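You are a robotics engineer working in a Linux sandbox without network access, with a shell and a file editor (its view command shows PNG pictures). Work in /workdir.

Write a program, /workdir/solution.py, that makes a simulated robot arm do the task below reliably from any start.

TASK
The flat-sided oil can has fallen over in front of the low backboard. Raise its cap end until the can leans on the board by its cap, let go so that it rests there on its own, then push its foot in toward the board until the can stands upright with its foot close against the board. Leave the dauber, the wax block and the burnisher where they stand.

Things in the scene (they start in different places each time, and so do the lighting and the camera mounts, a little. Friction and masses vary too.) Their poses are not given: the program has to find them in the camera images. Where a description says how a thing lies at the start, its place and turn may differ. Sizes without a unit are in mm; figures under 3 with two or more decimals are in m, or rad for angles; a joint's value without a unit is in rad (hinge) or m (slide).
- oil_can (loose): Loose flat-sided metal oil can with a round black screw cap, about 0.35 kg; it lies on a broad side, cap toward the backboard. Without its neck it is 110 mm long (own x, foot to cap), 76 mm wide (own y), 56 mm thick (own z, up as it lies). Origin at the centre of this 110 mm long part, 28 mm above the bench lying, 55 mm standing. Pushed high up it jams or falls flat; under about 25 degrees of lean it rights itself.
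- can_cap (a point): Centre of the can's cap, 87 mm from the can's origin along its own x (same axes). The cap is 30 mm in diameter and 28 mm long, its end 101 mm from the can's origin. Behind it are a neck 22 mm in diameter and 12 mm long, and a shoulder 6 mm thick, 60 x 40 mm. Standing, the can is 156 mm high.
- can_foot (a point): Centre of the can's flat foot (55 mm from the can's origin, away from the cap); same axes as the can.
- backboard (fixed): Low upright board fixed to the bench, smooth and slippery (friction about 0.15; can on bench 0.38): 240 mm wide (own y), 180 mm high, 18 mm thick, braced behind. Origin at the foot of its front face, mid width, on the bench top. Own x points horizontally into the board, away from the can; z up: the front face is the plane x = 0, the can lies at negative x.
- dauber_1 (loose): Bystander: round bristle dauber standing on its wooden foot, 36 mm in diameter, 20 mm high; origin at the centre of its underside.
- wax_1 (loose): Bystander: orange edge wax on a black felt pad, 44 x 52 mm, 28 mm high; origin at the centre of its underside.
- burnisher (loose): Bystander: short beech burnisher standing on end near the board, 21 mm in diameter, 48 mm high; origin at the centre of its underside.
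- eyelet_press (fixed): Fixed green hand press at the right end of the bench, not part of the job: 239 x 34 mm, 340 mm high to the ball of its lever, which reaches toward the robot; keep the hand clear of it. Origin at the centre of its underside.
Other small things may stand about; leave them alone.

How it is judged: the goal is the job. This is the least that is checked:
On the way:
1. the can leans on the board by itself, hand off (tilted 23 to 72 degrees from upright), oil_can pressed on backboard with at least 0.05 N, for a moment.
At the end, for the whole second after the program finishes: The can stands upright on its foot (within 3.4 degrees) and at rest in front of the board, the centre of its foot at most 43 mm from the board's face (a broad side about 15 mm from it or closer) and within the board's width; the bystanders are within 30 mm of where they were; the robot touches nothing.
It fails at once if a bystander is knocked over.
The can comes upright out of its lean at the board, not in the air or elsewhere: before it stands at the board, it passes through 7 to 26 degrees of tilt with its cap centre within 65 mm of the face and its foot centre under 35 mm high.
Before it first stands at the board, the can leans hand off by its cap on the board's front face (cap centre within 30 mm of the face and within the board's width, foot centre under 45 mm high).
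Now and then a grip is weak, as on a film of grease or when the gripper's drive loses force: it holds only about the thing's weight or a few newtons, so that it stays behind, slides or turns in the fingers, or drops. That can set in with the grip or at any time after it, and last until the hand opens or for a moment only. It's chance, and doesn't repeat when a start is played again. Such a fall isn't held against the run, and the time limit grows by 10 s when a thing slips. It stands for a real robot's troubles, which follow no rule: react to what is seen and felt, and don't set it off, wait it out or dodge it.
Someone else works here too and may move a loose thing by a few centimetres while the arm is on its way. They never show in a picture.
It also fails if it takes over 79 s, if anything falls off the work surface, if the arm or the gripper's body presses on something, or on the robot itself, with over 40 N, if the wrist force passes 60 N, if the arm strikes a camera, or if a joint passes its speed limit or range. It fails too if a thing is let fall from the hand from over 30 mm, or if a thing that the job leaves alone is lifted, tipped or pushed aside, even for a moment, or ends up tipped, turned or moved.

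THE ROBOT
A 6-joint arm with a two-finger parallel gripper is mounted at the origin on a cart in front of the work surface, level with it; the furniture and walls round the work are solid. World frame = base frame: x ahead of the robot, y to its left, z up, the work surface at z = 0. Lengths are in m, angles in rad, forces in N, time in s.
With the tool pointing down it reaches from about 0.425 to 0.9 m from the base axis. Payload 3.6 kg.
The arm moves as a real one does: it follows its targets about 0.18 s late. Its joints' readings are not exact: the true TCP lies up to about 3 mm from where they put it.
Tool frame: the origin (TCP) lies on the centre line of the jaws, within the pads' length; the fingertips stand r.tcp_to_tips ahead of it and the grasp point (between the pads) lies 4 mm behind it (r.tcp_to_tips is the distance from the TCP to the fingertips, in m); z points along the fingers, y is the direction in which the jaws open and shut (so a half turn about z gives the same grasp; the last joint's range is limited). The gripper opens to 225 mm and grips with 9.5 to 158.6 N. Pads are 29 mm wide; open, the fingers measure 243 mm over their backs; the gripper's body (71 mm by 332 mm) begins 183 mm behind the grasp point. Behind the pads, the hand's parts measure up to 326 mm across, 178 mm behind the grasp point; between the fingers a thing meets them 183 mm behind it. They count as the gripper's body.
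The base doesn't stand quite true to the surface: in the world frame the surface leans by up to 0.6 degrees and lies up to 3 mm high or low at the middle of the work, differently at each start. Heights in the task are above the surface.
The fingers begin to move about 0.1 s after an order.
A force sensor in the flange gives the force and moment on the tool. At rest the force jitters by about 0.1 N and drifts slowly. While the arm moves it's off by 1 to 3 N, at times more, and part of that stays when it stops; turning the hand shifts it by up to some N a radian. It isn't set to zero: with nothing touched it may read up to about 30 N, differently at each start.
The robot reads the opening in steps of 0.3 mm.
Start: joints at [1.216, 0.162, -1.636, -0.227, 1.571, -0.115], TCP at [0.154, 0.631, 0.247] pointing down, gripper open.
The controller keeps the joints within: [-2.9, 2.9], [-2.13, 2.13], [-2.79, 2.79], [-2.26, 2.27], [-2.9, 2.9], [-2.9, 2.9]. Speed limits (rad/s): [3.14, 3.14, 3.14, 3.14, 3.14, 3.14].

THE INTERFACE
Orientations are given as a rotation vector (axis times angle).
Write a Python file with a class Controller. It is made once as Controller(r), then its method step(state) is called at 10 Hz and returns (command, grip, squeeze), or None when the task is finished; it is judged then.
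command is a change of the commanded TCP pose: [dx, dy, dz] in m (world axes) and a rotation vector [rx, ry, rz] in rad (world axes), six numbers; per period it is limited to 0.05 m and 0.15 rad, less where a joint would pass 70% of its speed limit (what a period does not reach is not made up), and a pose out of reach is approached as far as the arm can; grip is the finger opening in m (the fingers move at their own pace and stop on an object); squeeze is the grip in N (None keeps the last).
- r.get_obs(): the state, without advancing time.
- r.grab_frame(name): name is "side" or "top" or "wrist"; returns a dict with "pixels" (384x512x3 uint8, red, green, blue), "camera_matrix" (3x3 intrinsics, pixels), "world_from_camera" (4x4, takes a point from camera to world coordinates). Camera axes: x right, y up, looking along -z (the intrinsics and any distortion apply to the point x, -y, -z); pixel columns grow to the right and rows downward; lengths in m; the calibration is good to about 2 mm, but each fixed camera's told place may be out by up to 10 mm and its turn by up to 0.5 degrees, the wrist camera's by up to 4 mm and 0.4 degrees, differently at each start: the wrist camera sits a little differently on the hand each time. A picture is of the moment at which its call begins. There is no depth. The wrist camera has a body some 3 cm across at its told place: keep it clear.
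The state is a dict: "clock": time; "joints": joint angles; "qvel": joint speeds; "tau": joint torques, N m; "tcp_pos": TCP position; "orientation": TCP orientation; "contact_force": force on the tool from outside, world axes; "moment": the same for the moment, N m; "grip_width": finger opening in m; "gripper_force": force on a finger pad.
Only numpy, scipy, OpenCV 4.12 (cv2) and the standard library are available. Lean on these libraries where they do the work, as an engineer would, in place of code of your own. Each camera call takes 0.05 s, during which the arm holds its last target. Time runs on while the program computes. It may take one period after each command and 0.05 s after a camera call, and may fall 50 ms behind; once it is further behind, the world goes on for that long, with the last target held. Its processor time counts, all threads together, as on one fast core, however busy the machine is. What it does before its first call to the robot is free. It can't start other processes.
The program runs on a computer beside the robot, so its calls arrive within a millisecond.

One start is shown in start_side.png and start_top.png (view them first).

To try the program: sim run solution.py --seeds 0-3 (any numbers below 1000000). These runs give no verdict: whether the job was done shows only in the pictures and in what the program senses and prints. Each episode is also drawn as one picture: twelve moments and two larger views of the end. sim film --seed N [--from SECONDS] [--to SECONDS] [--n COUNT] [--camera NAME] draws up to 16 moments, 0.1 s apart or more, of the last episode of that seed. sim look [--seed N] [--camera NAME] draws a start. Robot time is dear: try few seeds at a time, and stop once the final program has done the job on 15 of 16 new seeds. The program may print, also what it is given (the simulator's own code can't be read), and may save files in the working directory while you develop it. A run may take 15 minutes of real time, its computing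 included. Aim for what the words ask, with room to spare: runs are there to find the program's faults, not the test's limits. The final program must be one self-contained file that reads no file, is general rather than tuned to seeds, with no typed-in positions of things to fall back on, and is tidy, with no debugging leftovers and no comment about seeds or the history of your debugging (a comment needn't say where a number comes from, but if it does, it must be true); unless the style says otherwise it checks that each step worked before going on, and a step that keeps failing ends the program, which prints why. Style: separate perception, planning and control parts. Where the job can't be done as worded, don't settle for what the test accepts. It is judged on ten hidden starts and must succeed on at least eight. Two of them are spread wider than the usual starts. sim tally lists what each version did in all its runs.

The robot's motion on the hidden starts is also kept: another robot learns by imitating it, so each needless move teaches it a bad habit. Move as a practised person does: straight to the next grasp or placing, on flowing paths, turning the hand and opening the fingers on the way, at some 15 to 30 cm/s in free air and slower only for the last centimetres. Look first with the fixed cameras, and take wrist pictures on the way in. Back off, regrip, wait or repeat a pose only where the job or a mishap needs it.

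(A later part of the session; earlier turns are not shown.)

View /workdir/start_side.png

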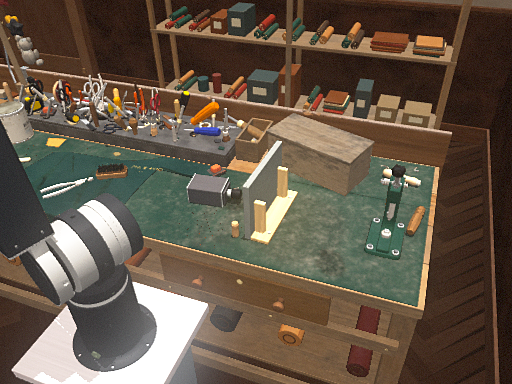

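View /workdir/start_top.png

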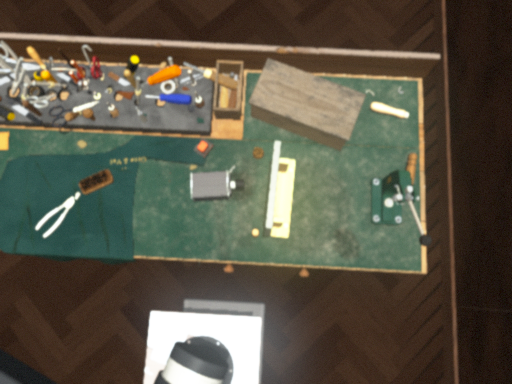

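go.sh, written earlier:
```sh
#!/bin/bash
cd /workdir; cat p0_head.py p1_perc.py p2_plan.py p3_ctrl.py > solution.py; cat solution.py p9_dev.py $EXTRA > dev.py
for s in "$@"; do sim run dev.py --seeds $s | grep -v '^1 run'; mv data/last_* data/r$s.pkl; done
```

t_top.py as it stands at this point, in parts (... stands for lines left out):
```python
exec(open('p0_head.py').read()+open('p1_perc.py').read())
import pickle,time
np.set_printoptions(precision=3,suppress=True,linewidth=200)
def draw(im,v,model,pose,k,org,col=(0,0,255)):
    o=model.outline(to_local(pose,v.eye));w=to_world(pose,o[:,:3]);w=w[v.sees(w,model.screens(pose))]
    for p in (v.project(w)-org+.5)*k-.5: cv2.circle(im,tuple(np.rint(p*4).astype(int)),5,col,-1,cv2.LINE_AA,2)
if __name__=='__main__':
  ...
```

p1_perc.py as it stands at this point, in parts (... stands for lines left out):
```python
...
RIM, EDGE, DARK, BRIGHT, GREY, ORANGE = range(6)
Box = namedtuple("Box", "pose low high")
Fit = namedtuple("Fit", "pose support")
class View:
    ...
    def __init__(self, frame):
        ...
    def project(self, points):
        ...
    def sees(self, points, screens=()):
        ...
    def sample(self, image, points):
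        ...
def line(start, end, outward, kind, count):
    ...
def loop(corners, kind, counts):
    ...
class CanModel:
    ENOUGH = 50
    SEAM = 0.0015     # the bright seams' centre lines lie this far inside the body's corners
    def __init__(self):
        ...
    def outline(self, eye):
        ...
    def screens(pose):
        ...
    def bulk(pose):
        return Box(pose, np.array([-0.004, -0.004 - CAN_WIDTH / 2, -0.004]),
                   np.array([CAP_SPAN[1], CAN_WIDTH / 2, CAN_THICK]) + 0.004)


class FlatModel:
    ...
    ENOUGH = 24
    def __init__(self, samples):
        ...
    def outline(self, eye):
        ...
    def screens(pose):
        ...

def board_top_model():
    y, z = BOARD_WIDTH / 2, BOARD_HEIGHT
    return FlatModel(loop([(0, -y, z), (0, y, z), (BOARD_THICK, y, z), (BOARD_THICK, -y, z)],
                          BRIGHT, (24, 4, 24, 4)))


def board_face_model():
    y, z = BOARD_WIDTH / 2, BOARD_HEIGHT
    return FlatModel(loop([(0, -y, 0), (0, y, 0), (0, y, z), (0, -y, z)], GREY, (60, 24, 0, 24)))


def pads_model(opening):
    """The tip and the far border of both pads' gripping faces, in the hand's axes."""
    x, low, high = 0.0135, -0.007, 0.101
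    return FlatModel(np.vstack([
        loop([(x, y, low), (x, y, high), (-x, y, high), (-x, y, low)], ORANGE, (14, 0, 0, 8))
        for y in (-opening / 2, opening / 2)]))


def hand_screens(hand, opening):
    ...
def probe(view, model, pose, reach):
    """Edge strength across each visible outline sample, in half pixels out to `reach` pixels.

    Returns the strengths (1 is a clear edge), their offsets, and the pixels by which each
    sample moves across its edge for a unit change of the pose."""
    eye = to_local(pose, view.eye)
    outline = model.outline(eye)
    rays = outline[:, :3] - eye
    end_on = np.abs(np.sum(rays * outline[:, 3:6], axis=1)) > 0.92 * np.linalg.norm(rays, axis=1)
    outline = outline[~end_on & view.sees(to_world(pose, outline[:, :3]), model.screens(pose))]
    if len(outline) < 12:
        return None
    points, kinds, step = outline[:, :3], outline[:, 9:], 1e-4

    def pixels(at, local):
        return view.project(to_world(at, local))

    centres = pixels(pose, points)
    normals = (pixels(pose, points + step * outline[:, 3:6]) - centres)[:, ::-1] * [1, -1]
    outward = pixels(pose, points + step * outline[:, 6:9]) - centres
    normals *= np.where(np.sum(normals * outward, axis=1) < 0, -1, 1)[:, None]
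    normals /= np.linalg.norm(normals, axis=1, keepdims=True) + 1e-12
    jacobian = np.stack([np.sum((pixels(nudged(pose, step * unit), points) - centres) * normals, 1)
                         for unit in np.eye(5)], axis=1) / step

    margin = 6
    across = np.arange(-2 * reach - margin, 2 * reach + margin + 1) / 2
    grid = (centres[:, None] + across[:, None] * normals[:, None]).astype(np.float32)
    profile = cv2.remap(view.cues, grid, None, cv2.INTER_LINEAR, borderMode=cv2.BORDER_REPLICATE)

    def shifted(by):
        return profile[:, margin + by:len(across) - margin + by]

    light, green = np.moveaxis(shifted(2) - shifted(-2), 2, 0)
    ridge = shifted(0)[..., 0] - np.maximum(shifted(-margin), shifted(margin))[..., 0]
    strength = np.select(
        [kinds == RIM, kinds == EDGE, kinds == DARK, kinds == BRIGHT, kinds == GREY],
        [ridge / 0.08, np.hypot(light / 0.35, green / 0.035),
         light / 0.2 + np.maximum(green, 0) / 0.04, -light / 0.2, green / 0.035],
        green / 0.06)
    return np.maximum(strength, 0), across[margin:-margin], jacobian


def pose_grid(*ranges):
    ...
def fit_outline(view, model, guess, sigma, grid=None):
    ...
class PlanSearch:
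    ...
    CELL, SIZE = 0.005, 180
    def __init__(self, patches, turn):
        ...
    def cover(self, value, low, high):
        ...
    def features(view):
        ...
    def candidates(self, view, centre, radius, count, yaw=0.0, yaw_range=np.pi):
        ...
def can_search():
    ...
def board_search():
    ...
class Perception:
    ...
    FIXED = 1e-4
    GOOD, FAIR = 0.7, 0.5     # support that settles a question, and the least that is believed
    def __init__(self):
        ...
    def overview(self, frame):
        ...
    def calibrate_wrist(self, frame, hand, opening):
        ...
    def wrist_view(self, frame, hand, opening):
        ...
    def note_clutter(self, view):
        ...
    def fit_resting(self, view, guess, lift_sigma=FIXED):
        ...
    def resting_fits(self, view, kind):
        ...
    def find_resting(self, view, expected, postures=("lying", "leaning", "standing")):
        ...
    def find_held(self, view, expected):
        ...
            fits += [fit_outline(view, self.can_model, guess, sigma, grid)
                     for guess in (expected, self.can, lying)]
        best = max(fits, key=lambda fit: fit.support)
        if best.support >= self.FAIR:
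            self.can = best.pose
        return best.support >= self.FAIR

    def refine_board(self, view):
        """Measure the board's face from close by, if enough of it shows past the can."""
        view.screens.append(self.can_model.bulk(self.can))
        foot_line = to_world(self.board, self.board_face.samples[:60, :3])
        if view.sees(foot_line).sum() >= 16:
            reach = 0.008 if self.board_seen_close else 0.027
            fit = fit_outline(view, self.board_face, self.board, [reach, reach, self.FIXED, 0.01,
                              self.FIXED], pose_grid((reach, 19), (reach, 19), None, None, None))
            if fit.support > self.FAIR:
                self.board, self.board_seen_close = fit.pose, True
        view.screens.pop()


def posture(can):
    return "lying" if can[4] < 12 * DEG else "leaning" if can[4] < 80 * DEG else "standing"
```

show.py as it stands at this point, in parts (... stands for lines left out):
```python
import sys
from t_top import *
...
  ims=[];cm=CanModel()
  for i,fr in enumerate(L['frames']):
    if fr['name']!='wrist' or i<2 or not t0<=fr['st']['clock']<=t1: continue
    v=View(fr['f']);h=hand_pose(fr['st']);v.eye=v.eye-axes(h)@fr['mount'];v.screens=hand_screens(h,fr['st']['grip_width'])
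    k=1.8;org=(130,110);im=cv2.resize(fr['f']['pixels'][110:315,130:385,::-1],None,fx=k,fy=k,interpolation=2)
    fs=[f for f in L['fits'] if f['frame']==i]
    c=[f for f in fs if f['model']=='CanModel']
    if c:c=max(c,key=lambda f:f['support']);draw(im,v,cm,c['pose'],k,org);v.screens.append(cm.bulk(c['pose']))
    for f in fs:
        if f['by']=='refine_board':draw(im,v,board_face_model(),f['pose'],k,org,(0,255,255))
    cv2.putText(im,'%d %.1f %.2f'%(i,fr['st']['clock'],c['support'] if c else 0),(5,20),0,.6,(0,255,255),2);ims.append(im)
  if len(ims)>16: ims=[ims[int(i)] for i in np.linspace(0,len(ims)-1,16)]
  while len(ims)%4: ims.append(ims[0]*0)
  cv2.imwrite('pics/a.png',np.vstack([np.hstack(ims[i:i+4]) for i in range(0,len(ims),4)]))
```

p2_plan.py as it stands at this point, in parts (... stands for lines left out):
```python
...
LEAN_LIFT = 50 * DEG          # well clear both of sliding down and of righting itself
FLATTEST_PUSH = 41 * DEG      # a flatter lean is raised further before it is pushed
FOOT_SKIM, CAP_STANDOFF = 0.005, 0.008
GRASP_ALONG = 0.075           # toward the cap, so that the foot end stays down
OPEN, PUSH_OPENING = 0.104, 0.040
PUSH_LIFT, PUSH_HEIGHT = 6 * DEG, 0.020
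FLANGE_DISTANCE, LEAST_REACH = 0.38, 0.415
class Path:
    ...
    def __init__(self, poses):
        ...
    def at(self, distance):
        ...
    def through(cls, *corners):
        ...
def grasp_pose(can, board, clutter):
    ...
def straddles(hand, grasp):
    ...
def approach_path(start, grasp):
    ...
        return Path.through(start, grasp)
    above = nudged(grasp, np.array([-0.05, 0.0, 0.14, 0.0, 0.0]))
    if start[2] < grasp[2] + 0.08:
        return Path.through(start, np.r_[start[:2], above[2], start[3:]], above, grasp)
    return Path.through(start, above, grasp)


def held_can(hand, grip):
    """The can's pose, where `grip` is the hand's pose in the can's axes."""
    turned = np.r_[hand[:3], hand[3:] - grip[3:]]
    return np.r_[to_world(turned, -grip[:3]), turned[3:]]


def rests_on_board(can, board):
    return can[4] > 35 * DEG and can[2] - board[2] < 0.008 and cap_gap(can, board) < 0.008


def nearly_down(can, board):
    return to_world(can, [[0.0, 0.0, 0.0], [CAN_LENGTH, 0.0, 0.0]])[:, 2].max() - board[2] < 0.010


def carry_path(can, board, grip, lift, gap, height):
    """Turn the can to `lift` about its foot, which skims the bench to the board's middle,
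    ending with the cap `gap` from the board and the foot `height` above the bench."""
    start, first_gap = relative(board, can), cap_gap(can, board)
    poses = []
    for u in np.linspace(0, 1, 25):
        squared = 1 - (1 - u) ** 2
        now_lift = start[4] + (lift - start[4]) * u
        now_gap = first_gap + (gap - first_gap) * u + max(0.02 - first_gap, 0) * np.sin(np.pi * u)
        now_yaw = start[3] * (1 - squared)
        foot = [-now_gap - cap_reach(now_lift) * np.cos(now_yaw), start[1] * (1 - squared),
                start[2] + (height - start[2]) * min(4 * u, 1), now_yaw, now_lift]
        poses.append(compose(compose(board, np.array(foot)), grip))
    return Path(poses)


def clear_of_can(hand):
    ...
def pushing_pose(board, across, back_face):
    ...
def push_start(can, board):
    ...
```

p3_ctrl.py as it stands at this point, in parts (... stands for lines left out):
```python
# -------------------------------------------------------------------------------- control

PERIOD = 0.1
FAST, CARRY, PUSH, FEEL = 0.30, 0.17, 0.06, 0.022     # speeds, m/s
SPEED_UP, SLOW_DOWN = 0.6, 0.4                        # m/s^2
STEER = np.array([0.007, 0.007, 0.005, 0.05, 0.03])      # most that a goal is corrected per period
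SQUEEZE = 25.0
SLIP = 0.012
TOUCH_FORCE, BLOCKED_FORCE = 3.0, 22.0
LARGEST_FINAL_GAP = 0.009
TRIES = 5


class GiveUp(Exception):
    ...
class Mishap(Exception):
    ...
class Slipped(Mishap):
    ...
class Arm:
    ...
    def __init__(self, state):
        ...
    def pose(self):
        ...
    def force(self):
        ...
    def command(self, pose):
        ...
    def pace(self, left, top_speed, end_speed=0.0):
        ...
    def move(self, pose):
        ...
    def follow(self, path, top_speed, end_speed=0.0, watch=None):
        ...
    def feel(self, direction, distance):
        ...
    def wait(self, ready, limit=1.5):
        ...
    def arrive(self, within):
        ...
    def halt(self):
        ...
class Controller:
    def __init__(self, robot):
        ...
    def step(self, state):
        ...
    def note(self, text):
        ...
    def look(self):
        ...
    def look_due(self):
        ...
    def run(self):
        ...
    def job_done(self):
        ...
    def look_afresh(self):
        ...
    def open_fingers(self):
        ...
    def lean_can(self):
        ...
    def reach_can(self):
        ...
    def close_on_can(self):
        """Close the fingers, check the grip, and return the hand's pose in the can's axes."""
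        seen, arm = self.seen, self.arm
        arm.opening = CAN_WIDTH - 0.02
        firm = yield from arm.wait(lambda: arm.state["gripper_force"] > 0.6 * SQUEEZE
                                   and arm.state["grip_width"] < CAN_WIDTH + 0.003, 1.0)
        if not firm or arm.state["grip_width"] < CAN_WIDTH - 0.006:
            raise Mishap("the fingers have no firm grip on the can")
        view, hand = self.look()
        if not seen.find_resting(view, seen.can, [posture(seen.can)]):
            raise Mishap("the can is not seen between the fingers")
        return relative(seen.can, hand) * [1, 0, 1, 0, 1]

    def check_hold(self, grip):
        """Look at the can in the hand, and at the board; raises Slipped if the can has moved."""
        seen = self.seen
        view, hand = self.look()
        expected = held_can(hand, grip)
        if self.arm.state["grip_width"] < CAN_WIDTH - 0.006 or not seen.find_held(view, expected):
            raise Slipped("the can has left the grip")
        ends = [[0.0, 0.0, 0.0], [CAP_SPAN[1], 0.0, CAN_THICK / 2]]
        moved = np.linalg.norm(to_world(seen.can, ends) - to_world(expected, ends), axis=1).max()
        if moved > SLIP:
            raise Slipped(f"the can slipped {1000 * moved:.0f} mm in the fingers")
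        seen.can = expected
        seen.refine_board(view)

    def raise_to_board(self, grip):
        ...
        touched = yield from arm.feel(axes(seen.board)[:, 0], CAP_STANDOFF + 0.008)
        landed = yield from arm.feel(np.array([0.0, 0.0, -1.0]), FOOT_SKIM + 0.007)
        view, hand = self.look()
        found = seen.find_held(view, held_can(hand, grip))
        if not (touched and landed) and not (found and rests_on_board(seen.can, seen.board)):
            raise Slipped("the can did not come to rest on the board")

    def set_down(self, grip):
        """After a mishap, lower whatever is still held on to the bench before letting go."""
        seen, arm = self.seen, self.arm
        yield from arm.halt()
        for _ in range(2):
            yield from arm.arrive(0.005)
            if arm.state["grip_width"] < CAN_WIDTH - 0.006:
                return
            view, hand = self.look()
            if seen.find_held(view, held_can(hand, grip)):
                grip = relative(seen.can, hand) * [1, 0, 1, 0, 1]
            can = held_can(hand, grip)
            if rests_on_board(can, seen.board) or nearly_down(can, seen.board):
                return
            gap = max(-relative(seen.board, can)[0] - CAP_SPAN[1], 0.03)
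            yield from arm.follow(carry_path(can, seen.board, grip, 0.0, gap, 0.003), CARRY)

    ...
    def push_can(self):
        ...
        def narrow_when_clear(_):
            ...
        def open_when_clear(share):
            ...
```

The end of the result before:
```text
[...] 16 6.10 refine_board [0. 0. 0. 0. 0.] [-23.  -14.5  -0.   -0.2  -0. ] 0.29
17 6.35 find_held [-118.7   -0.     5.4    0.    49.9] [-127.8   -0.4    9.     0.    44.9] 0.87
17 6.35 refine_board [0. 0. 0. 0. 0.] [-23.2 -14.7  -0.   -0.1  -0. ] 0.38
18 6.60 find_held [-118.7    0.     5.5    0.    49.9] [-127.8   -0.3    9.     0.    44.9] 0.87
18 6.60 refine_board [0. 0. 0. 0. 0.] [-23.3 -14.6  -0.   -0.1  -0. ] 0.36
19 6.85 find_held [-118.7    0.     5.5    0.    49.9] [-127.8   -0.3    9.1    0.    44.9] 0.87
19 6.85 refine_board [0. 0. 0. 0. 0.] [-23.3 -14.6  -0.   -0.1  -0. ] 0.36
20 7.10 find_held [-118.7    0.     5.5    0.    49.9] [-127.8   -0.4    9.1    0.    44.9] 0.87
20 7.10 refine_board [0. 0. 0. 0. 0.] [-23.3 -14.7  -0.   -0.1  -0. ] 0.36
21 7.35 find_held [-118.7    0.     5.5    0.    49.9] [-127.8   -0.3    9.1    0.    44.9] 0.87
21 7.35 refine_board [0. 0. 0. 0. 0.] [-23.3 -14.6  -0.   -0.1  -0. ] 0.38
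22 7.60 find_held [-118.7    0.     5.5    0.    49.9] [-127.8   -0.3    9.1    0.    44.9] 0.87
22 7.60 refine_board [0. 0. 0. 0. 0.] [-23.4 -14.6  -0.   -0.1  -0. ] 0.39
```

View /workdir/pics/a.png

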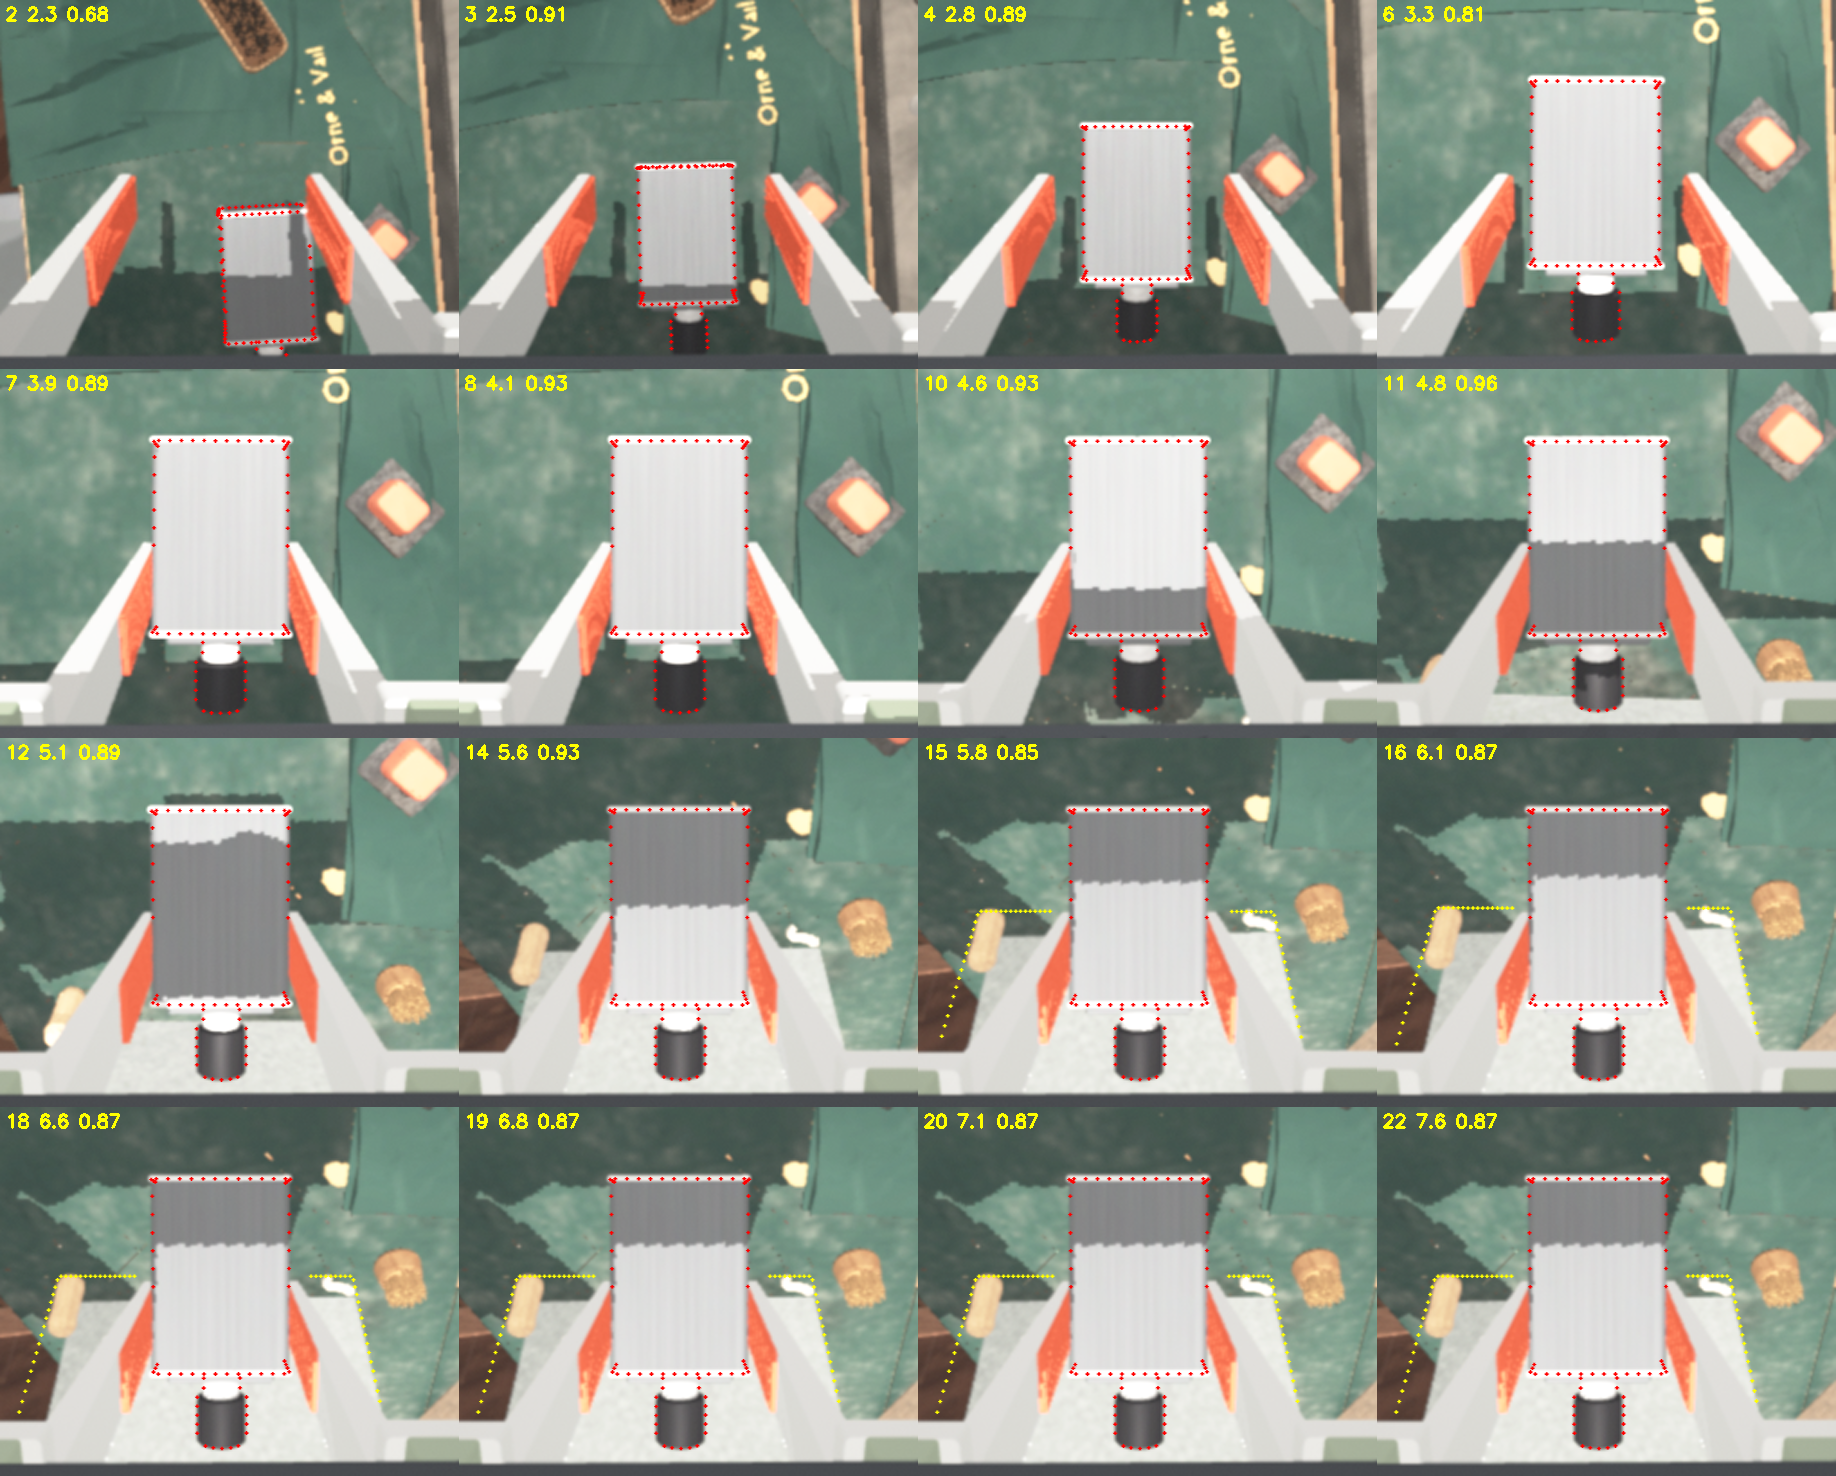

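```bash
cd /workdir; python3 - <<'E'
s=open('p1_perc.py').read()
a=s.index('def board_face_model');b=s.index('def pads_model')
s=s[:a]+'''def board_foot_model():
    """The line along which the board's face meets the bench."""
    y = BOARD_WIDTH / 2 - 0.012
    return FlatModel(line((0, -y, 0), (0, y, 0), (0, 0, -1), GREY, 80))


'''+s[b:]
s=s.replace("board_face","board_foot")
s=s.replace('''    strength = np.select(''','''    inside, outside = shifted(-4)[..., 1], shifted(4)[..., 1]
    grey_on_green = (np.exp(-(inside / 0.04) ** 2) * np.clip((outside - inside) / 0.025, 0, 1)
                     * np.hypot(light / 0.25, green / 0.02))
    strength = np.select(''').replace("-light / 0.2, green / 0.035],","-light / 0.2, grey_on_green],")
s=s.replace('''        return Box(pose, np.array([-0.004, -0.004 - CAN_WIDTH / 2, -0.004]),
                   np.array([CAP_SPAN[1], CAN_WIDTH / 2, CAN_THICK]) + 0.004)''','''        """The body and the cap as boxes, a little oversize."""
        middle, cap = np.array([0.0, 0.0, CAN_THICK / 2]), np.array([0.0, CAP_RADIUS, CAP_RADIUS])
        boxes = [([0.0, -CAN_WIDTH / 2, 0.0], [CAN_LENGTH, CAN_WIDTH / 2, CAN_THICK]),
                 (middle - cap, middle + cap + [CAP_SPAN[1], 0.0, 0.0])]
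        return [Box(pose, np.array(low) - 0.004, np.array(high) + 0.004) for low, high in boxes]''')
a=s.index('    def refine_board');b=s.index('def posture')
s=s[:a]+'''    def refine_board(self, view):
        """Measure the board's distance and turn from close by, if its foot shows past the can."""
        view.screens += self.can_model.bulk(self.can)
        reach = 0.008 if self.board_seen_close else 0.027
        fit = fit_outline(view, self.board_foot, self.board,
                          [reach, self.FIXED, self.FIXED, 0.005, self.FIXED],
                          pose_grid((reach, 37), None, None, None, None))
        if fit.support > self.FAIR:
            self.board, self.board_seen_close = fit.pose, True


'''+s[b:]
open('p1_perc.py','w').write(s)
s=open('p2_plan.py').read()
s=s.replace('''        now_lift = start[4] + (lift - start[4]) * u
''','''        now_lift = start[4] + (lift - start[4]) * u
        skim = 0.005 * np.sin(np.pi * u ** 0.4)
''').replace("start[2] + (height - start[2]) * min(4 * u, 1), now_yaw","start[2] + (height - start[2]) * min(12 * u, 1) + skim, now_yaw")
open('p2_plan.py','w').write(s)
s=open('p3_ctrl.py').read()
a=s.index('    def check_hold');b=s.index('    def set_down')
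s=s[:a]+'''    def check_hold(self, first_grip, grip):
        """Look at the can in the hand, and at the board. Returns the grip as it is now."""
        seen = self.seen
        view, hand = self.look()
        if (self.arm.state["grip_width"] < CAN_WIDTH - 0.006
                or not seen.find_held(view, held_can(hand, grip))):
            raise Slipped("the can has left the grip")
        ends = [[0.0, 0.0, 0.0], [CAP_SPAN[1], 0.0, CAN_THICK / 2]]
        moved = to_world(seen.can, ends) - to_world(held_can(hand, first_grip), ends)
        if np.linalg.norm(moved, axis=1).max() > SLIP:
            raise Slipped("the can is slipping in the fingers")
        seen.refine_board(view)
        return (grip + grip_on(seen.can, hand)) / 2

    def raise_to_board(self, first_grip):
        """Raise the cap end, bring the cap to touch the board, and lower the foot to the bench."""
        seen, arm, grip = self.seen, self.arm, first_grip
        path = carry_path(held_can(arm.target, grip), seen.board, grip,
                          LEAN_LIFT, CAP_STANDOFF, FOOT_SKIM)
        done, shift, stalled = 0.0, np.zeros(5), 0
        while True:
            if self.look_due():
                grip = self.check_hold(first_grip, grip)
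            gap = CAP_STANDOFF + (0.0 if seen.board_seen_close else BOARD_DOUBT)
            wanted = compose(raised_can(seen.board, LEAN_LIFT, gap, FOOT_SKIM), grip) - path.poses[-1]
            if done > path.length - 1e-6:
                if seen.board_seen_close and np.all(np.abs(wanted - shift) < STEER / 2):
                    break
                stalled += 1
                if stalled > 15:
                    raise Mishap("the board is not seen from close by")
            shift += np.clip(wanted - shift, -STEER, STEER)
            done += arm.pace(path.length - done, CARRY, FEEL)
            yield from arm.move(path.at(done) + shift * done / path.length)
        touched = yield from arm.feel(axes(seen.board)[:, 0], CAP_STANDOFF + 0.008)
        landed = yield from arm.feel(np.array([0.0, 0.0, -1.0]), FOOT_SKIM + 0.007)
        view, hand = self.look()
        found = seen.find_held(view, held_can(hand, grip))
        if not (touched and landed) and not (found and rests_on_board(seen.can, seen.board)):
            raise Slipped("the can did not come to rest on the board")

'''+s[b:]
s=s.replace("relative(seen.can, hand) * [1, 0, 1, 0, 1]","grip_on(seen.can, hand)").replace("SLIP = 0.012","SLIP = 0.014\nBOARD_DOUBT = 0.018                                   # extra standoff from a board seen only from afar")
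open('p3_ctrl.py','w').write(s)
s=open('p2_plan.py').read()
s=s.replace('''def held_can(''','''def grip_on(can, hand):
    """The hand's pose in the can's axes; the pads keep the can centred and square."""
    return relative(can, hand) * [1, 0, 1, 0, 1]


def held_can(''').replace('''def carry_path(''','''def raised_can(board, lift, gap, height, across=0.0, yaw=0.0):
    """The can with its cap `gap` from the board and its foot `height` above the bench."""
    return compose(board, np.array([-gap - cap_reach(lift) * np.cos(yaw), across, height, yaw, lift]))


def carry_path(''')
a=s.index("        squared = 1 -");b=s.index("    return Path(poses)\n")
s=s[:a]+'''        unsquared = (1 - u) ** 2
        now = raised_can(
            board, start[4] + (lift - start[4]) * u,
            first_gap + (gap - first_gap) * u + max(0.02 - first_gap, 0) * np.sin(np.pi * u),
            start[2] + (height - start[2]) * min(12 * u, 1) + 0.005 * np.sin(np.pi * u ** 0.4),
            start[1] * unsquared, start[3] * unsquared)
        poses.append(compose(now, grip))
'''+s[b:]
open('p2_plan.py','w').write(s)
s=open('show.py').read()
s=s.replace("board_face","board_foot").replace("v.screens.append(cm.bulk(c['pose']))","v.screens+=cm.bulk(c['pose'])")
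open('show.py','w').write(s)
E
./go.sh 0; python3 show.py 0 sfp 3.8 99
```

View /workdir/pics/a.png

```text
seed 0: ran (13.8 s)
  peaks (forces smoothed over 0.04 s; joint_speed as a share of its limit): {'wrist_N': 18.04, 'joint_speed': 0.25}
  printed:
      8.1 s  let go: the can is leaning, 37 degrees from upright, cap -0 mm from the board
     12.4 s  pushed: the can is standing, foot 5 mm from the board
     12.4 s  the can stands at the board
seed 0 drawn, picture: /workdir/pics/film_20_0.png
3.85 [-165.8    9.5   34.6    7.5  -14. ] [-167.    10.1   30.8    7.9  -15. ] F [ 0.3 -3.3  5.6] w75.9 g25 cpu11 lean_can/raise_to_board
4.00 [-164.2    8.7   42.8    6.8  -11.7] [-167.    10.1   30.8    7.9  -15. ] F [ 0.2 -3.5  6.4] w75.9 g25 cpu0 lean_can/raise_to_board
4.10 [-161.1    7.4   49.7    5.4   -7.6] [-166.1    9.6   31.3    7.8  -14.6] F [ 1.6 -0.3 -0.8] w75.9 g25 cpu15 lean_can/raise_to_board
4.25 [-156.8    6.2   54.7    4.2   -3.3] [-163.5    4.6   35.9    6.9  -12.4] F [ 2.1 -1.4 -1.2] w75.9 g25 cpu0 lean_can/raise_to_board
4.35 [-152.2    5.2   59.3    3.1    0.8] [-161.6    4.1   41.5    6.1   -9.7] F [ 1.4 -1.1 -1.9] w75.9 g25 cpu11 lean_can/raise_to_board
4.50 [-147.     4.4   63.5    2.1    5.1] [-157.5    2.8   48.5    4.7   -4.9] F [-0.1 -1.2 -2. ] w75.9 g25 cpu0 lean_can/raise_to_board
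4.60 [-141.2    3.7   67.1    1.3    9.5] [-153.8    1.8   52.1    3.8   -1.6] F [-0.5 -0.9 -2.2] w75.9 g25 cpu9 lean_can/raise_to_board
4.75 [-135.1    3.2   70.5    0.5   13.7] [-147.9    0.8   57.4    2.5    3.4] F [ 1.1 -1.4 -1.9] w75.9 g25 cpu0 lean_can/raise_to_board
4.85 [-123.6    0.5   73.4    0.1   18.2] [-143.3    0.2   60.8    1.8    6.9] F [ 0.9 -0.8 -4.5] w75.9 g25 cpu13 lean_can/raise_to_board
5.00 [-110.9    0.7   76.1   -0.3   22.5] [-136.3    0.9   68.3    0.8   11.9] F [-0.3  0.4 -2.8] w75.9 g25 cpu0 lean_can/raise_to_board
5.10 [-96.8   1.1  77.8  -0.6  27.7] [-128.6   -0.3   71.1    0.4   15.4] F [-0.6 -2.5 -5.3] w75.9 g25 cpu10 lean_can/raise_to_board
5.25 [-85.2   1.3  79.4  -0.8  31.6] [-114.4   -1.4   74.5   -0.2   20.7] F [ 2.3 -0.8 -3.7] w75.9 g25 cpu0 lean_can/raise_to_board
5.35 [-78.7   1.2  80.4  -0.8  34.4] [-103.8   -1.3   76.1   -0.5   24.5] F [ 0.2 -0.4 -4.1] w75.9 g25 cpu11 lean_can/raise_to_board
5.50 [-74.5   1.1  81.   -0.8  36.1] [-89.2  -1.3  78.1  -0.8  29.7] F [ 1.9 -1.5 -6.2] w75.9 g25 cpu0 lean_can/raise_to_board
5.60 [-72.3   0.8  81.2  -0.6  37. ] [-82.6  -1.1  79.4  -0.9  32.2] F [ 1.  -0.9 -6. ] w75.9 g25 cpu14 lean_can/raise_to_board
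5.75 [-71.7   0.7  81.3  -0.6  37.3] [-76.   -0.8  80.6  -0.9  35. ] F [ 1.8 -0.4 -6.7] w75.9 g25 cpu0 lean_can/raise_to_board
5.85 [-69.5   0.7  81.3  -0.6  37.3] [-73.8  -0.1  81.3  -0.8  36.1] F [ 1.5 -0.5 -7.3] w75.9 g25 cpu12 lean_can/raise_to_board/feel
6.00 [-67.3   0.7  81.3  -0.6  37.3] [-72.2   0.3  81.6  -0.6  36.9] F [ 0.8 -0.3 -6.8] w75.9 g25 cpu0 lean_can/raise_to_board/feel
6.10 [-65.1   0.7  81.3  -0.6  37.3] [-71.4   0.8  81.9  -0.6  37.1] F [ 1.  -0.6 -6.9] w75.9 g25 cpu0 lean_can/raise_to_board/feel
6.20 [-62.9   0.7  81.3  -0.6  37.3] [-70.9   1.2  82.3  -0.6  37.2] F [ 1.3 -0.8 -6.9] w75.9 g25 cpu0 lean_can/raise_to_board/feel
6.30 [-60.7   0.7  81.3  -0.6  37.3] [-69.4   1.6  82.3  -0.7  37.2] F [ 1.7 -1.  -6.5] w75.9 g25 cpu0 lean_can/raise_to_board/feel
6.40 [-58.5   0.7  81.3  -0.6  37.3] [-66.5   1.2  81.1  -0.6  37.3] F [ 1.7 -0.8 -7.2] w75.9 g25 cpu0 lean_can/raise_to_board/feel
6.50 [-63.7   0.7  81.3  -0.6  37.3] [-63.7   0.4  80.   -0.6  37.3] F [-3.3 -1.5 -8.5] w75.9 g25 cpu0 lean_can/raise_to_board/feel
6.60 [-63.7   0.7  79.1  -0.6  37.3] [-62.    0.4  80.2  -0.6  37.2] F [-2.7 -0.7 -7.3] w75.9 g25 cpu0 lean_can/raise_to_board/feel
6.70 [-63.7   0.7  76.9  -0.6  37.3] [-62.    0.5  80.5  -0.6  37.2] F [-3.5 -0.6 -6.5] w75.9 g25 cpu0 lean_can/raise_to_board/feel
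6.80 [-63.7   0.7  74.7  -0.6  37.3] [-62.    0.4  80.4  -0.6  37.2] F [-3.4 -0.7 -6.5] w75.9 g25 cpu0 lean_can/raise_to_board/feel
6.90 [-63.7   0.7  72.5  -0.6  37.3] [-62.5   1.7  80.9  -0.6  37.1] F [ 1.  -2.3 -4.4] w75.9 g25 cpu0 lean_can/raise_to_board/feel
7.00 [-63.7   0.7  79.9  -0.6  37.3] [-62.5   3.   79.9  -0.6  37.1] F [ 1.  -4.6  7.4] w75.9 g25 cpu0 lean_can/raise_to_board/feel
7.10 [-63.7   0.7  79.9  -0.6  37.3] [-62.5   3.9  79.2  -0.5  37.2] F [-1.4 -4.5 11.8] w75.9 g25 cpu11 lean_can/open_fingers/wait
7.25 [-63.7   0.7  79.9  -0.6  37.3] [-62.4   3.7  79.3  -0.5  37.3] F [-6.7  4.  11. ] w75.9 g25 cpu0 lean_can/open_fingers/wait
7.35 [-63.7   0.7  79.9  -0.6  37.3] [-61.3   1.4  78.3  -0.5  37.4] F [ 2.7  0.4 -2.8] w84.2 g0 cpu0 lean_can/open_fingers/wait
7.45 [-67.3   0.7  84.7  -0.6  37.3] [-60.8   0.1  78.2  -0.5  37.5] F [ 2.6 -0.3 -4.1] w97.2 g0 cpu0 lean_can/follow
7.55 [-74.5   0.8  94.2  -0.6  37.3] [-61.3  -0.6  78.8  -0.5  37.5] F [ 2.5 -0.4 -5.8] w103.0 g0 cpu0 lean_can/follow
7.65 [-84.8   0.9 107.8  -0.6  37.3] [-64.5  -0.3  82.2  -0.5  37.4] F [ 3.6 -1.3 -6.1] w103.9 g0 cpu0 lean_can/follow
7.75 [-94.8   1.  120.9  -0.6  37.3] [-70.3   0.3  89.4  -0.5  37.4] F [ 3.  -1.6 -5.4] w103.9 g0 cpu0 lean_can/follow
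7.85 [-102.     1.1  130.4   -0.6   37.3] [-78.4   0.8  99.9  -0.5  37.3] F [ 2.3  0.  -4.9] w103.9 g0 cpu0 lean_can/follow
7.95 [-103.     1.1  131.6   -0.6   37.3] [-87.7   1.2 111.9  -0.5  37.3] F [ 1.6 -1.3 -3.8] w103.9 g0 cpu0 lean_can/follow
8.05 [-111.3    1.4  124.5   -0.5   33.9] [-95.8   1.5 122.6  -0.5  37.3] F [ 0.3 -1.  -3.9] w103.9 g0 cpu17 push_can/follow
8.20 [-120.1    1.7  116.9   -0.5   30.4] [-101.9    1.1  129.3   -0.6   37. ] F [ 1.9  2.1 -2.2] w103.9 g0 cpu0 push_can/follow
8.30 [-128.9    2.   109.4   -0.4   26.8] [-109.8    1.7  128.6   -0.7   35.2] F [ 0.8  0.4 -2.9] w95.6 g0 cpu0 push_can/follow
8.40 [-137.8    2.3  101.8   -0.4   23.3] [-118.3    2.8  123.8   -0.6   32.3] F [ 1.6 -0.7 -2.3] w82.8 g0 cpu0 push_can/follow
8.50 [-146.5    2.6   94.1   -0.3   19.7] [-126.7    2.9  116.7   -0.6   29.1] F [ 0.9 -0.9 -3.4] w69.2 g0 cpu0 push_can/follow
8.60 [-154.8    2.9   85.9   -0.2   16.2] [-135.3    3.2  109.2   -0.6   25.6] F [ 1.8 -0.2 -3.7] w56.0 g0 cpu0 push_can/follow
8.70 [-162.4    3.2   76.6   -0.2   12.7] [-144.     3.5  101.6   -0.5   22.1] F [ 2.1 -0.7 -1.6] w43.5 g0 cpu0 push_can/follow
8.80 [-168.6    3.5   65.8   -0.1    9.4] [-152.5    3.9   93.5   -0.5   18.5] F [ 0.2 -0.  -2.1] w40.4 g0 cpu0 push_can/follow
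8.90 [-171.     3.7   52.2   -0.1    6.7] [-160.5    4.4   85.2   -0.4   15. ] F [ 1.4 -0.6 -2.3] w40.2 g0 cpu0 push_can/follow
9.00 [-166.     3.8   38.7   -0.1    6. ] [-167.7    6.1   77.9   -0.3   11.6] F [ 1.1 -0.8  2. ] w39.9 g0 cpu0 push_can/follow
9.10 [-160.8    3.7   29.5   -0.1    6. ] [-172.     7.2   67.1   -0.3    8.7] F [ 0.6 -1.4  0.2] w39.9 g0 cpu0 push_can/follow
9.20 [-157.6    3.7   23.6   -0.1    6. ] [-171.2    7.6   54.6   -0.2    6.9] F [ 1.4 -0.3 -1.4] w39.9 g0 cpu0 push_can/follow
9.30 [-156.4    3.7   21.4   -0.1    6. ] [-167.7    7.6   43.7   -0.2    6.2] F [ 1.  -0.8 -1.9] w39.9 g0 cpu0 push_can/follow
9.40 [-155.6    3.7   20.    -0.1    6. ] [-164.2    7.6   35.8   -0.2    6. ] F [ 0.6 -1.5 -0.1] w39.9 g0 cpu1 push_can/follow
9.50 [-149.6    3.7   20.    -0.1    6. ] [-161.3    7.    29.9   -0.1    5.9] F [ 0.1 -1.  -0.7] w39.9 g0 cpu0 push_can/follow
9.60 [-143.6    3.7   20.    -0.1    6. ] [-158.5    5.8   25.4   -0.1    5.9] F [-0.4  0.2  0.1] w39.9 g0 cpu0 push_can/follow
9.70 [-137.6    3.7   20.    -0.1    6. ] [-153.9    4.9   22.9   -0.1    5.9] F [-0.7 -0.6 -1. ] w39.9 g0 cpu0 push_can/follow
9.80 [-131.6    3.7   20.    -0.1    6. ] [-148.2    4.3   21.3   -0.1    5.9] F [-0.6 -0.7 -0.2] w39.9 g0 cpu0 push_can/follow
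9.90 [-125.6    3.7   20.    -0.1    6. ] [-142.     3.4   19.5   -0.1    5.9] F [-3.  -2.2 -0.7] w39.9 g1 cpu0 push_can/follow
10.00 [-119.6    3.7   20.    -0.1    6. ] [-135.8    2.4   17.8   -0.1    6. ] F [-2.1 -1.2 -3. ] w39.9 g1 cpu0 push_can/follow
10.10 [-113.6    3.7   20.    -0.1    6. ] [-129.9    2.4   17.9   -0.1    6. ] F [-1.5 -0.3 -1.4] w39.9 g1 cpu0 push_can/follow
10.20 [-107.6    3.7   20.    -0.1    6. ] [-124.1    2.9   18.7   -0.1    5.9] F [-1.6 -1.2 -1.8] w39.9 g0 cpu0 push_can/follow
10.30 [-101.6    3.7   20.    -0.1    6. ] [-118.3    3.2   19.5   -0.1    5.9] F [-0.7 -0.6 -0.7] w39.9 g0 cpu0 push_can/follow
10.40 [-95.6   3.7  20.   -0.1   6. ] [-112.4    3.4   19.9   -0.1    5.9] F [-1.5 -1.3 -0.9] w39.9 g0 cpu0 push_can/follow
10.50 [-89.6   3.7  20.   -0.1   6. ] [-106.5    3.5   20.2   -0.1    5.8] F [-0.7 -0.6 -0.3] w39.9 g0 cpu0 push_can/follow
10.60 [-83.6   3.7  20.   -0.1   6. ] [-100.6    3.5   20.3   -0.1    5.8] F [-0.6 -0.2 -0.7] w39.9 g0 cpu0 push_can/follow
10.70 [-79.2   3.7  20.   -0.1   6. ] [-94.2   3.7  20.4  -0.1   5.9] F [-0.   0.3  0.3] w39.9 g0 cpu0 push_can/follow
10.80 [-78.8   3.7  20.   -0.1   6. ] [-88.3   3.7  20.5  -0.1   5.9] F [-0.1 -1.4 -0.8] w39.9 g1 cpu0 push_can/follow
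10.90 [-76.6   3.7  20.   -0.1   6. ] [-83.1   3.8  20.5  -0.1   5.9] F [ 1.  -0.1 -0.7] w39.9 g0 cpu0 push_can/feel
11.00 [-74.4   3.7  20.   -0.1   6. ] [-80.2   3.7  20.5  -0.1   6. ] F [-0.2 -0.4 -1.2] w39.9 g0 cpu1 push_can/feel
11.10 [-72.2   3.7  20.   -0.1   6. ] [-78.2   3.7  20.5  -0.1   5.9] F [-1.4 -0.8 -1. ] w39.9 g1 cpu0 push_can/feel
11.20 [-70.    3.7  20.   -0.1   6. ] [-76.1   3.7  20.5  -0.    5.9] F [-1.3 -1.3 -1.2] w39.9 g0 cpu0 push_can/feel
11.30 [-75.3   3.7  20.   -0.1   6. ] [-75.3   3.8  20.5  -0.    5.8] F [-14.1  -0.6  -1.8] w39.9 g7 cpu0 push_can/feel
11.40 [-81.2   3.7  21.   -0.1   6. ] [-75.2   3.7  20.6  -0.    5.6] F [-16.3  -0.8  -1.4] w39.9 g8 cpu0 push_can/follow
11.50 [-93.    3.7  23.2  -0.1   6.1] [-75.3   3.7  20.6   0.    5.6] F [-11.4   0.2  -2.8] w39.9 g6 cpu0 push_can/follow
11.60 [-105.     3.7   32.5   -0.1    8. ] [-76.5   3.2  20.7   0.2   5.9] F [ 2.6 -0.6  1.2] w39.9 g0 cpu0 push_can/follow
11.70 [-111.9    3.7   44.3   -0.1   10.9] [-84.3   1.3  21.1   0.    6.2] F [ 3.5 -1.7 -2.2] w39.9 g0 cpu0 push_can/follow
11.80 [-116.7    3.7   56.5   -0.1   14. ] [-95.    1.9  26.9  -0.    7.3] F [ 1.1 -1.  -1.3] w39.9 g0 cpu0 push_can/follow
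11.90 [-120.3    3.7   66.5   -0.1   16.6] [-103.9    2.2   35.9    0.     9.3] F [ 1.1 -0.  -1.4] w48.5 g0 cpu0 push_can/follow
12.00 [-122.9    3.7   73.5   -0.1   18.3] [-110.6    2.3   46.6   -0.    12. ] F [ 1.  -0.2 -2.1] w61.2 g0 cpu0 push_can/follow
12.10 [-124.4    3.7   77.7   -0.1   19.4] [-115.5    2.5   57.2    0.    14.6] F [-0.3 -0.8 -1.9] w74.5 g0 cpu0 push_can/follow
12.20 [-124.9    3.7   79.1   -0.1   19.8] [-119.     2.5   65.9    0.    16.7] F [ 0.4 -0.5 -0.4] w88.1 g0 cpu1 push_can/follow
12.30 [-125.3    3.7   80.    -0.1   20. ] [-121.4    2.5   72.1    0.    18.3] F [-0.7 -1.2 -2.4] w100.6 g0 cpu1 push_can/follow
12.40 [-125.3    3.7   80.    -0.1   20. ] [-122.8    2.6   75.9   -0.    19.2] F [ 0.  -1.7 -3.1] w103.6 g0 cpu18 
7 3.85 fit_resting [-241.    -0.5   -0.     7.9    0. ] [-241.2   -0.6    0.5    7.7   -0. ] 0.89
8 4.10 find_held [-240.2   -0.6    0.4    7.8    0.4] [-240.7   -1.1    2.     7.5   -0.4] 0.93
8 4.10 refine_board [-6.4  0.1 -0.  -1.1  0. ] [-6.4  0.1 -0.  -1.1  0. ] 0.00
9 4.35 find_held [-233.4   -3.6    5.     6.1    5. ] [-232.8   -3.8    3.1    5.9    5.8] 0.81
9 4.35 refine_board [-6.4  0.1 -0.  -1.1  0. ] [-6.4  0.1 -0.  -1.1  0. ] 0.00
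10 4.60 find_held [-219.6   -2.5    5.     3.8   13.5] [-220.3   -3.3    6.4    3.7   12.7] 0.87
10 4.60 refine_board [-6.4  0.1 -0.  -1.1  0. ] [-6.4  0.1 -0.  -1.1  0. ] 0.00
11 4.85 find_held [-201.9   -1.6    5.     1.8   21.6] [-202.8   -1.5    6.     1.5   20.8] 0.87
11 4.85 refine_board [-6.4  0.1 -0.  -1.1  0. ] [-0.3  0.  -0.  -0.8  0. ] 1.00
12 5.10 find_held [-178.9   -0.6    7.7    0.4   29.7] [-183.    -1.2   12.     0.2   27.1] 0.91
12 5.10 refine_board [-0.3  0.  -0.  -0.8  0. ] [-0.3  0.  -0.  -0.8  0. ] 0.00
13 5.35 find_held [-145.8   -1.     7.3   -0.5   37.5] [-146.6   -1.4    7.6   -0.7   37.3] 0.93
13 5.35 refine_board [-0.3  0.  -0.  -0.8  0. ] [-0.3  0.  -0.  -0.8  0. ] 0.00
14 5.60 find_held [-115.4   -0.6    5.7   -0.9   45.1] [-116.1   -0.8    5.9   -1.1   44.8] 0.89
14 5.60 refine_board [-0.3  0.  -0.  -0.8  0. ] [-0.   0.  -0.  -0.6  0. ] 0.79
15 5.85 find_held [-101.9    0.3    5.6   -0.8   48.9] [-102.6    0.1    5.8   -1.    48.5] 0.87
15 5.85 refine_board [-0.   0.  -0.  -0.6  0. ] [ 0.4 -0.   0.  -0.3  0. ] 0.93
16 7.10 find_held [-89.5   4.1   3.1  -0.5  49.8] [-85.7   3.9   1.7  -0.3  52.3] 0.84
17 8.05 fit_resting [-85.7   3.9   1.7  -0.3  52.3] [-83.3   3.2   0.6  -0.7  52.8] 0.79
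17 8.05 refine_board [ 0.4 -0.   0.  -0.3  0. ] [ 0.4 -0.   0.  -0.1  0. ] 0.92
18 12.40 fit_resting [ 0.4  3.6  0.  -0.1 90. ] [-4.5  4.3  2.8 -0.3 90. ] 0.73
18 12.40 refine_board [ 0.4 -0.   0.  -0.1  0. ] [0. 0. 0. 0. 0.] 0.88
```

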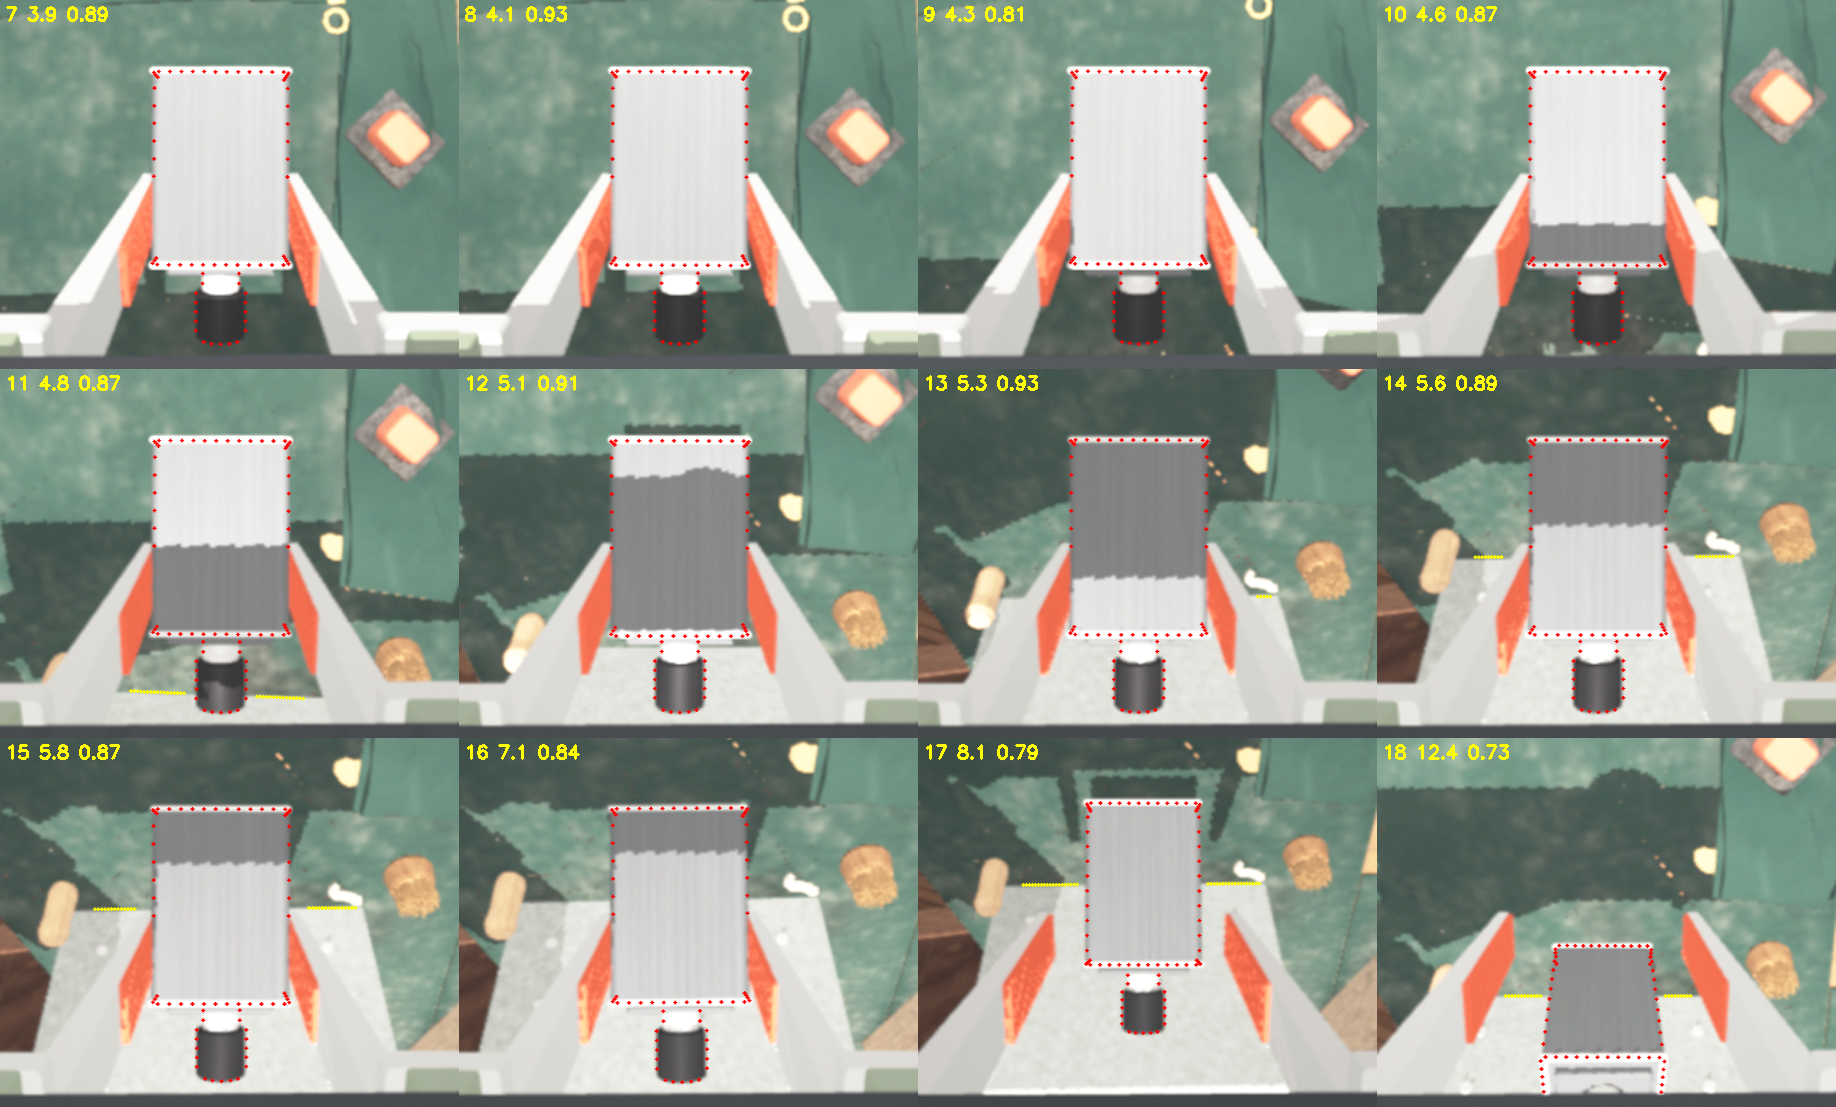

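```bash
cd /workdir; sim film --seed 0 --from 6 --to 13 --n 16
```

View /workdir/pics/film_20_0.png

```text
picture: /workdir/pics/part_0_0.png
```

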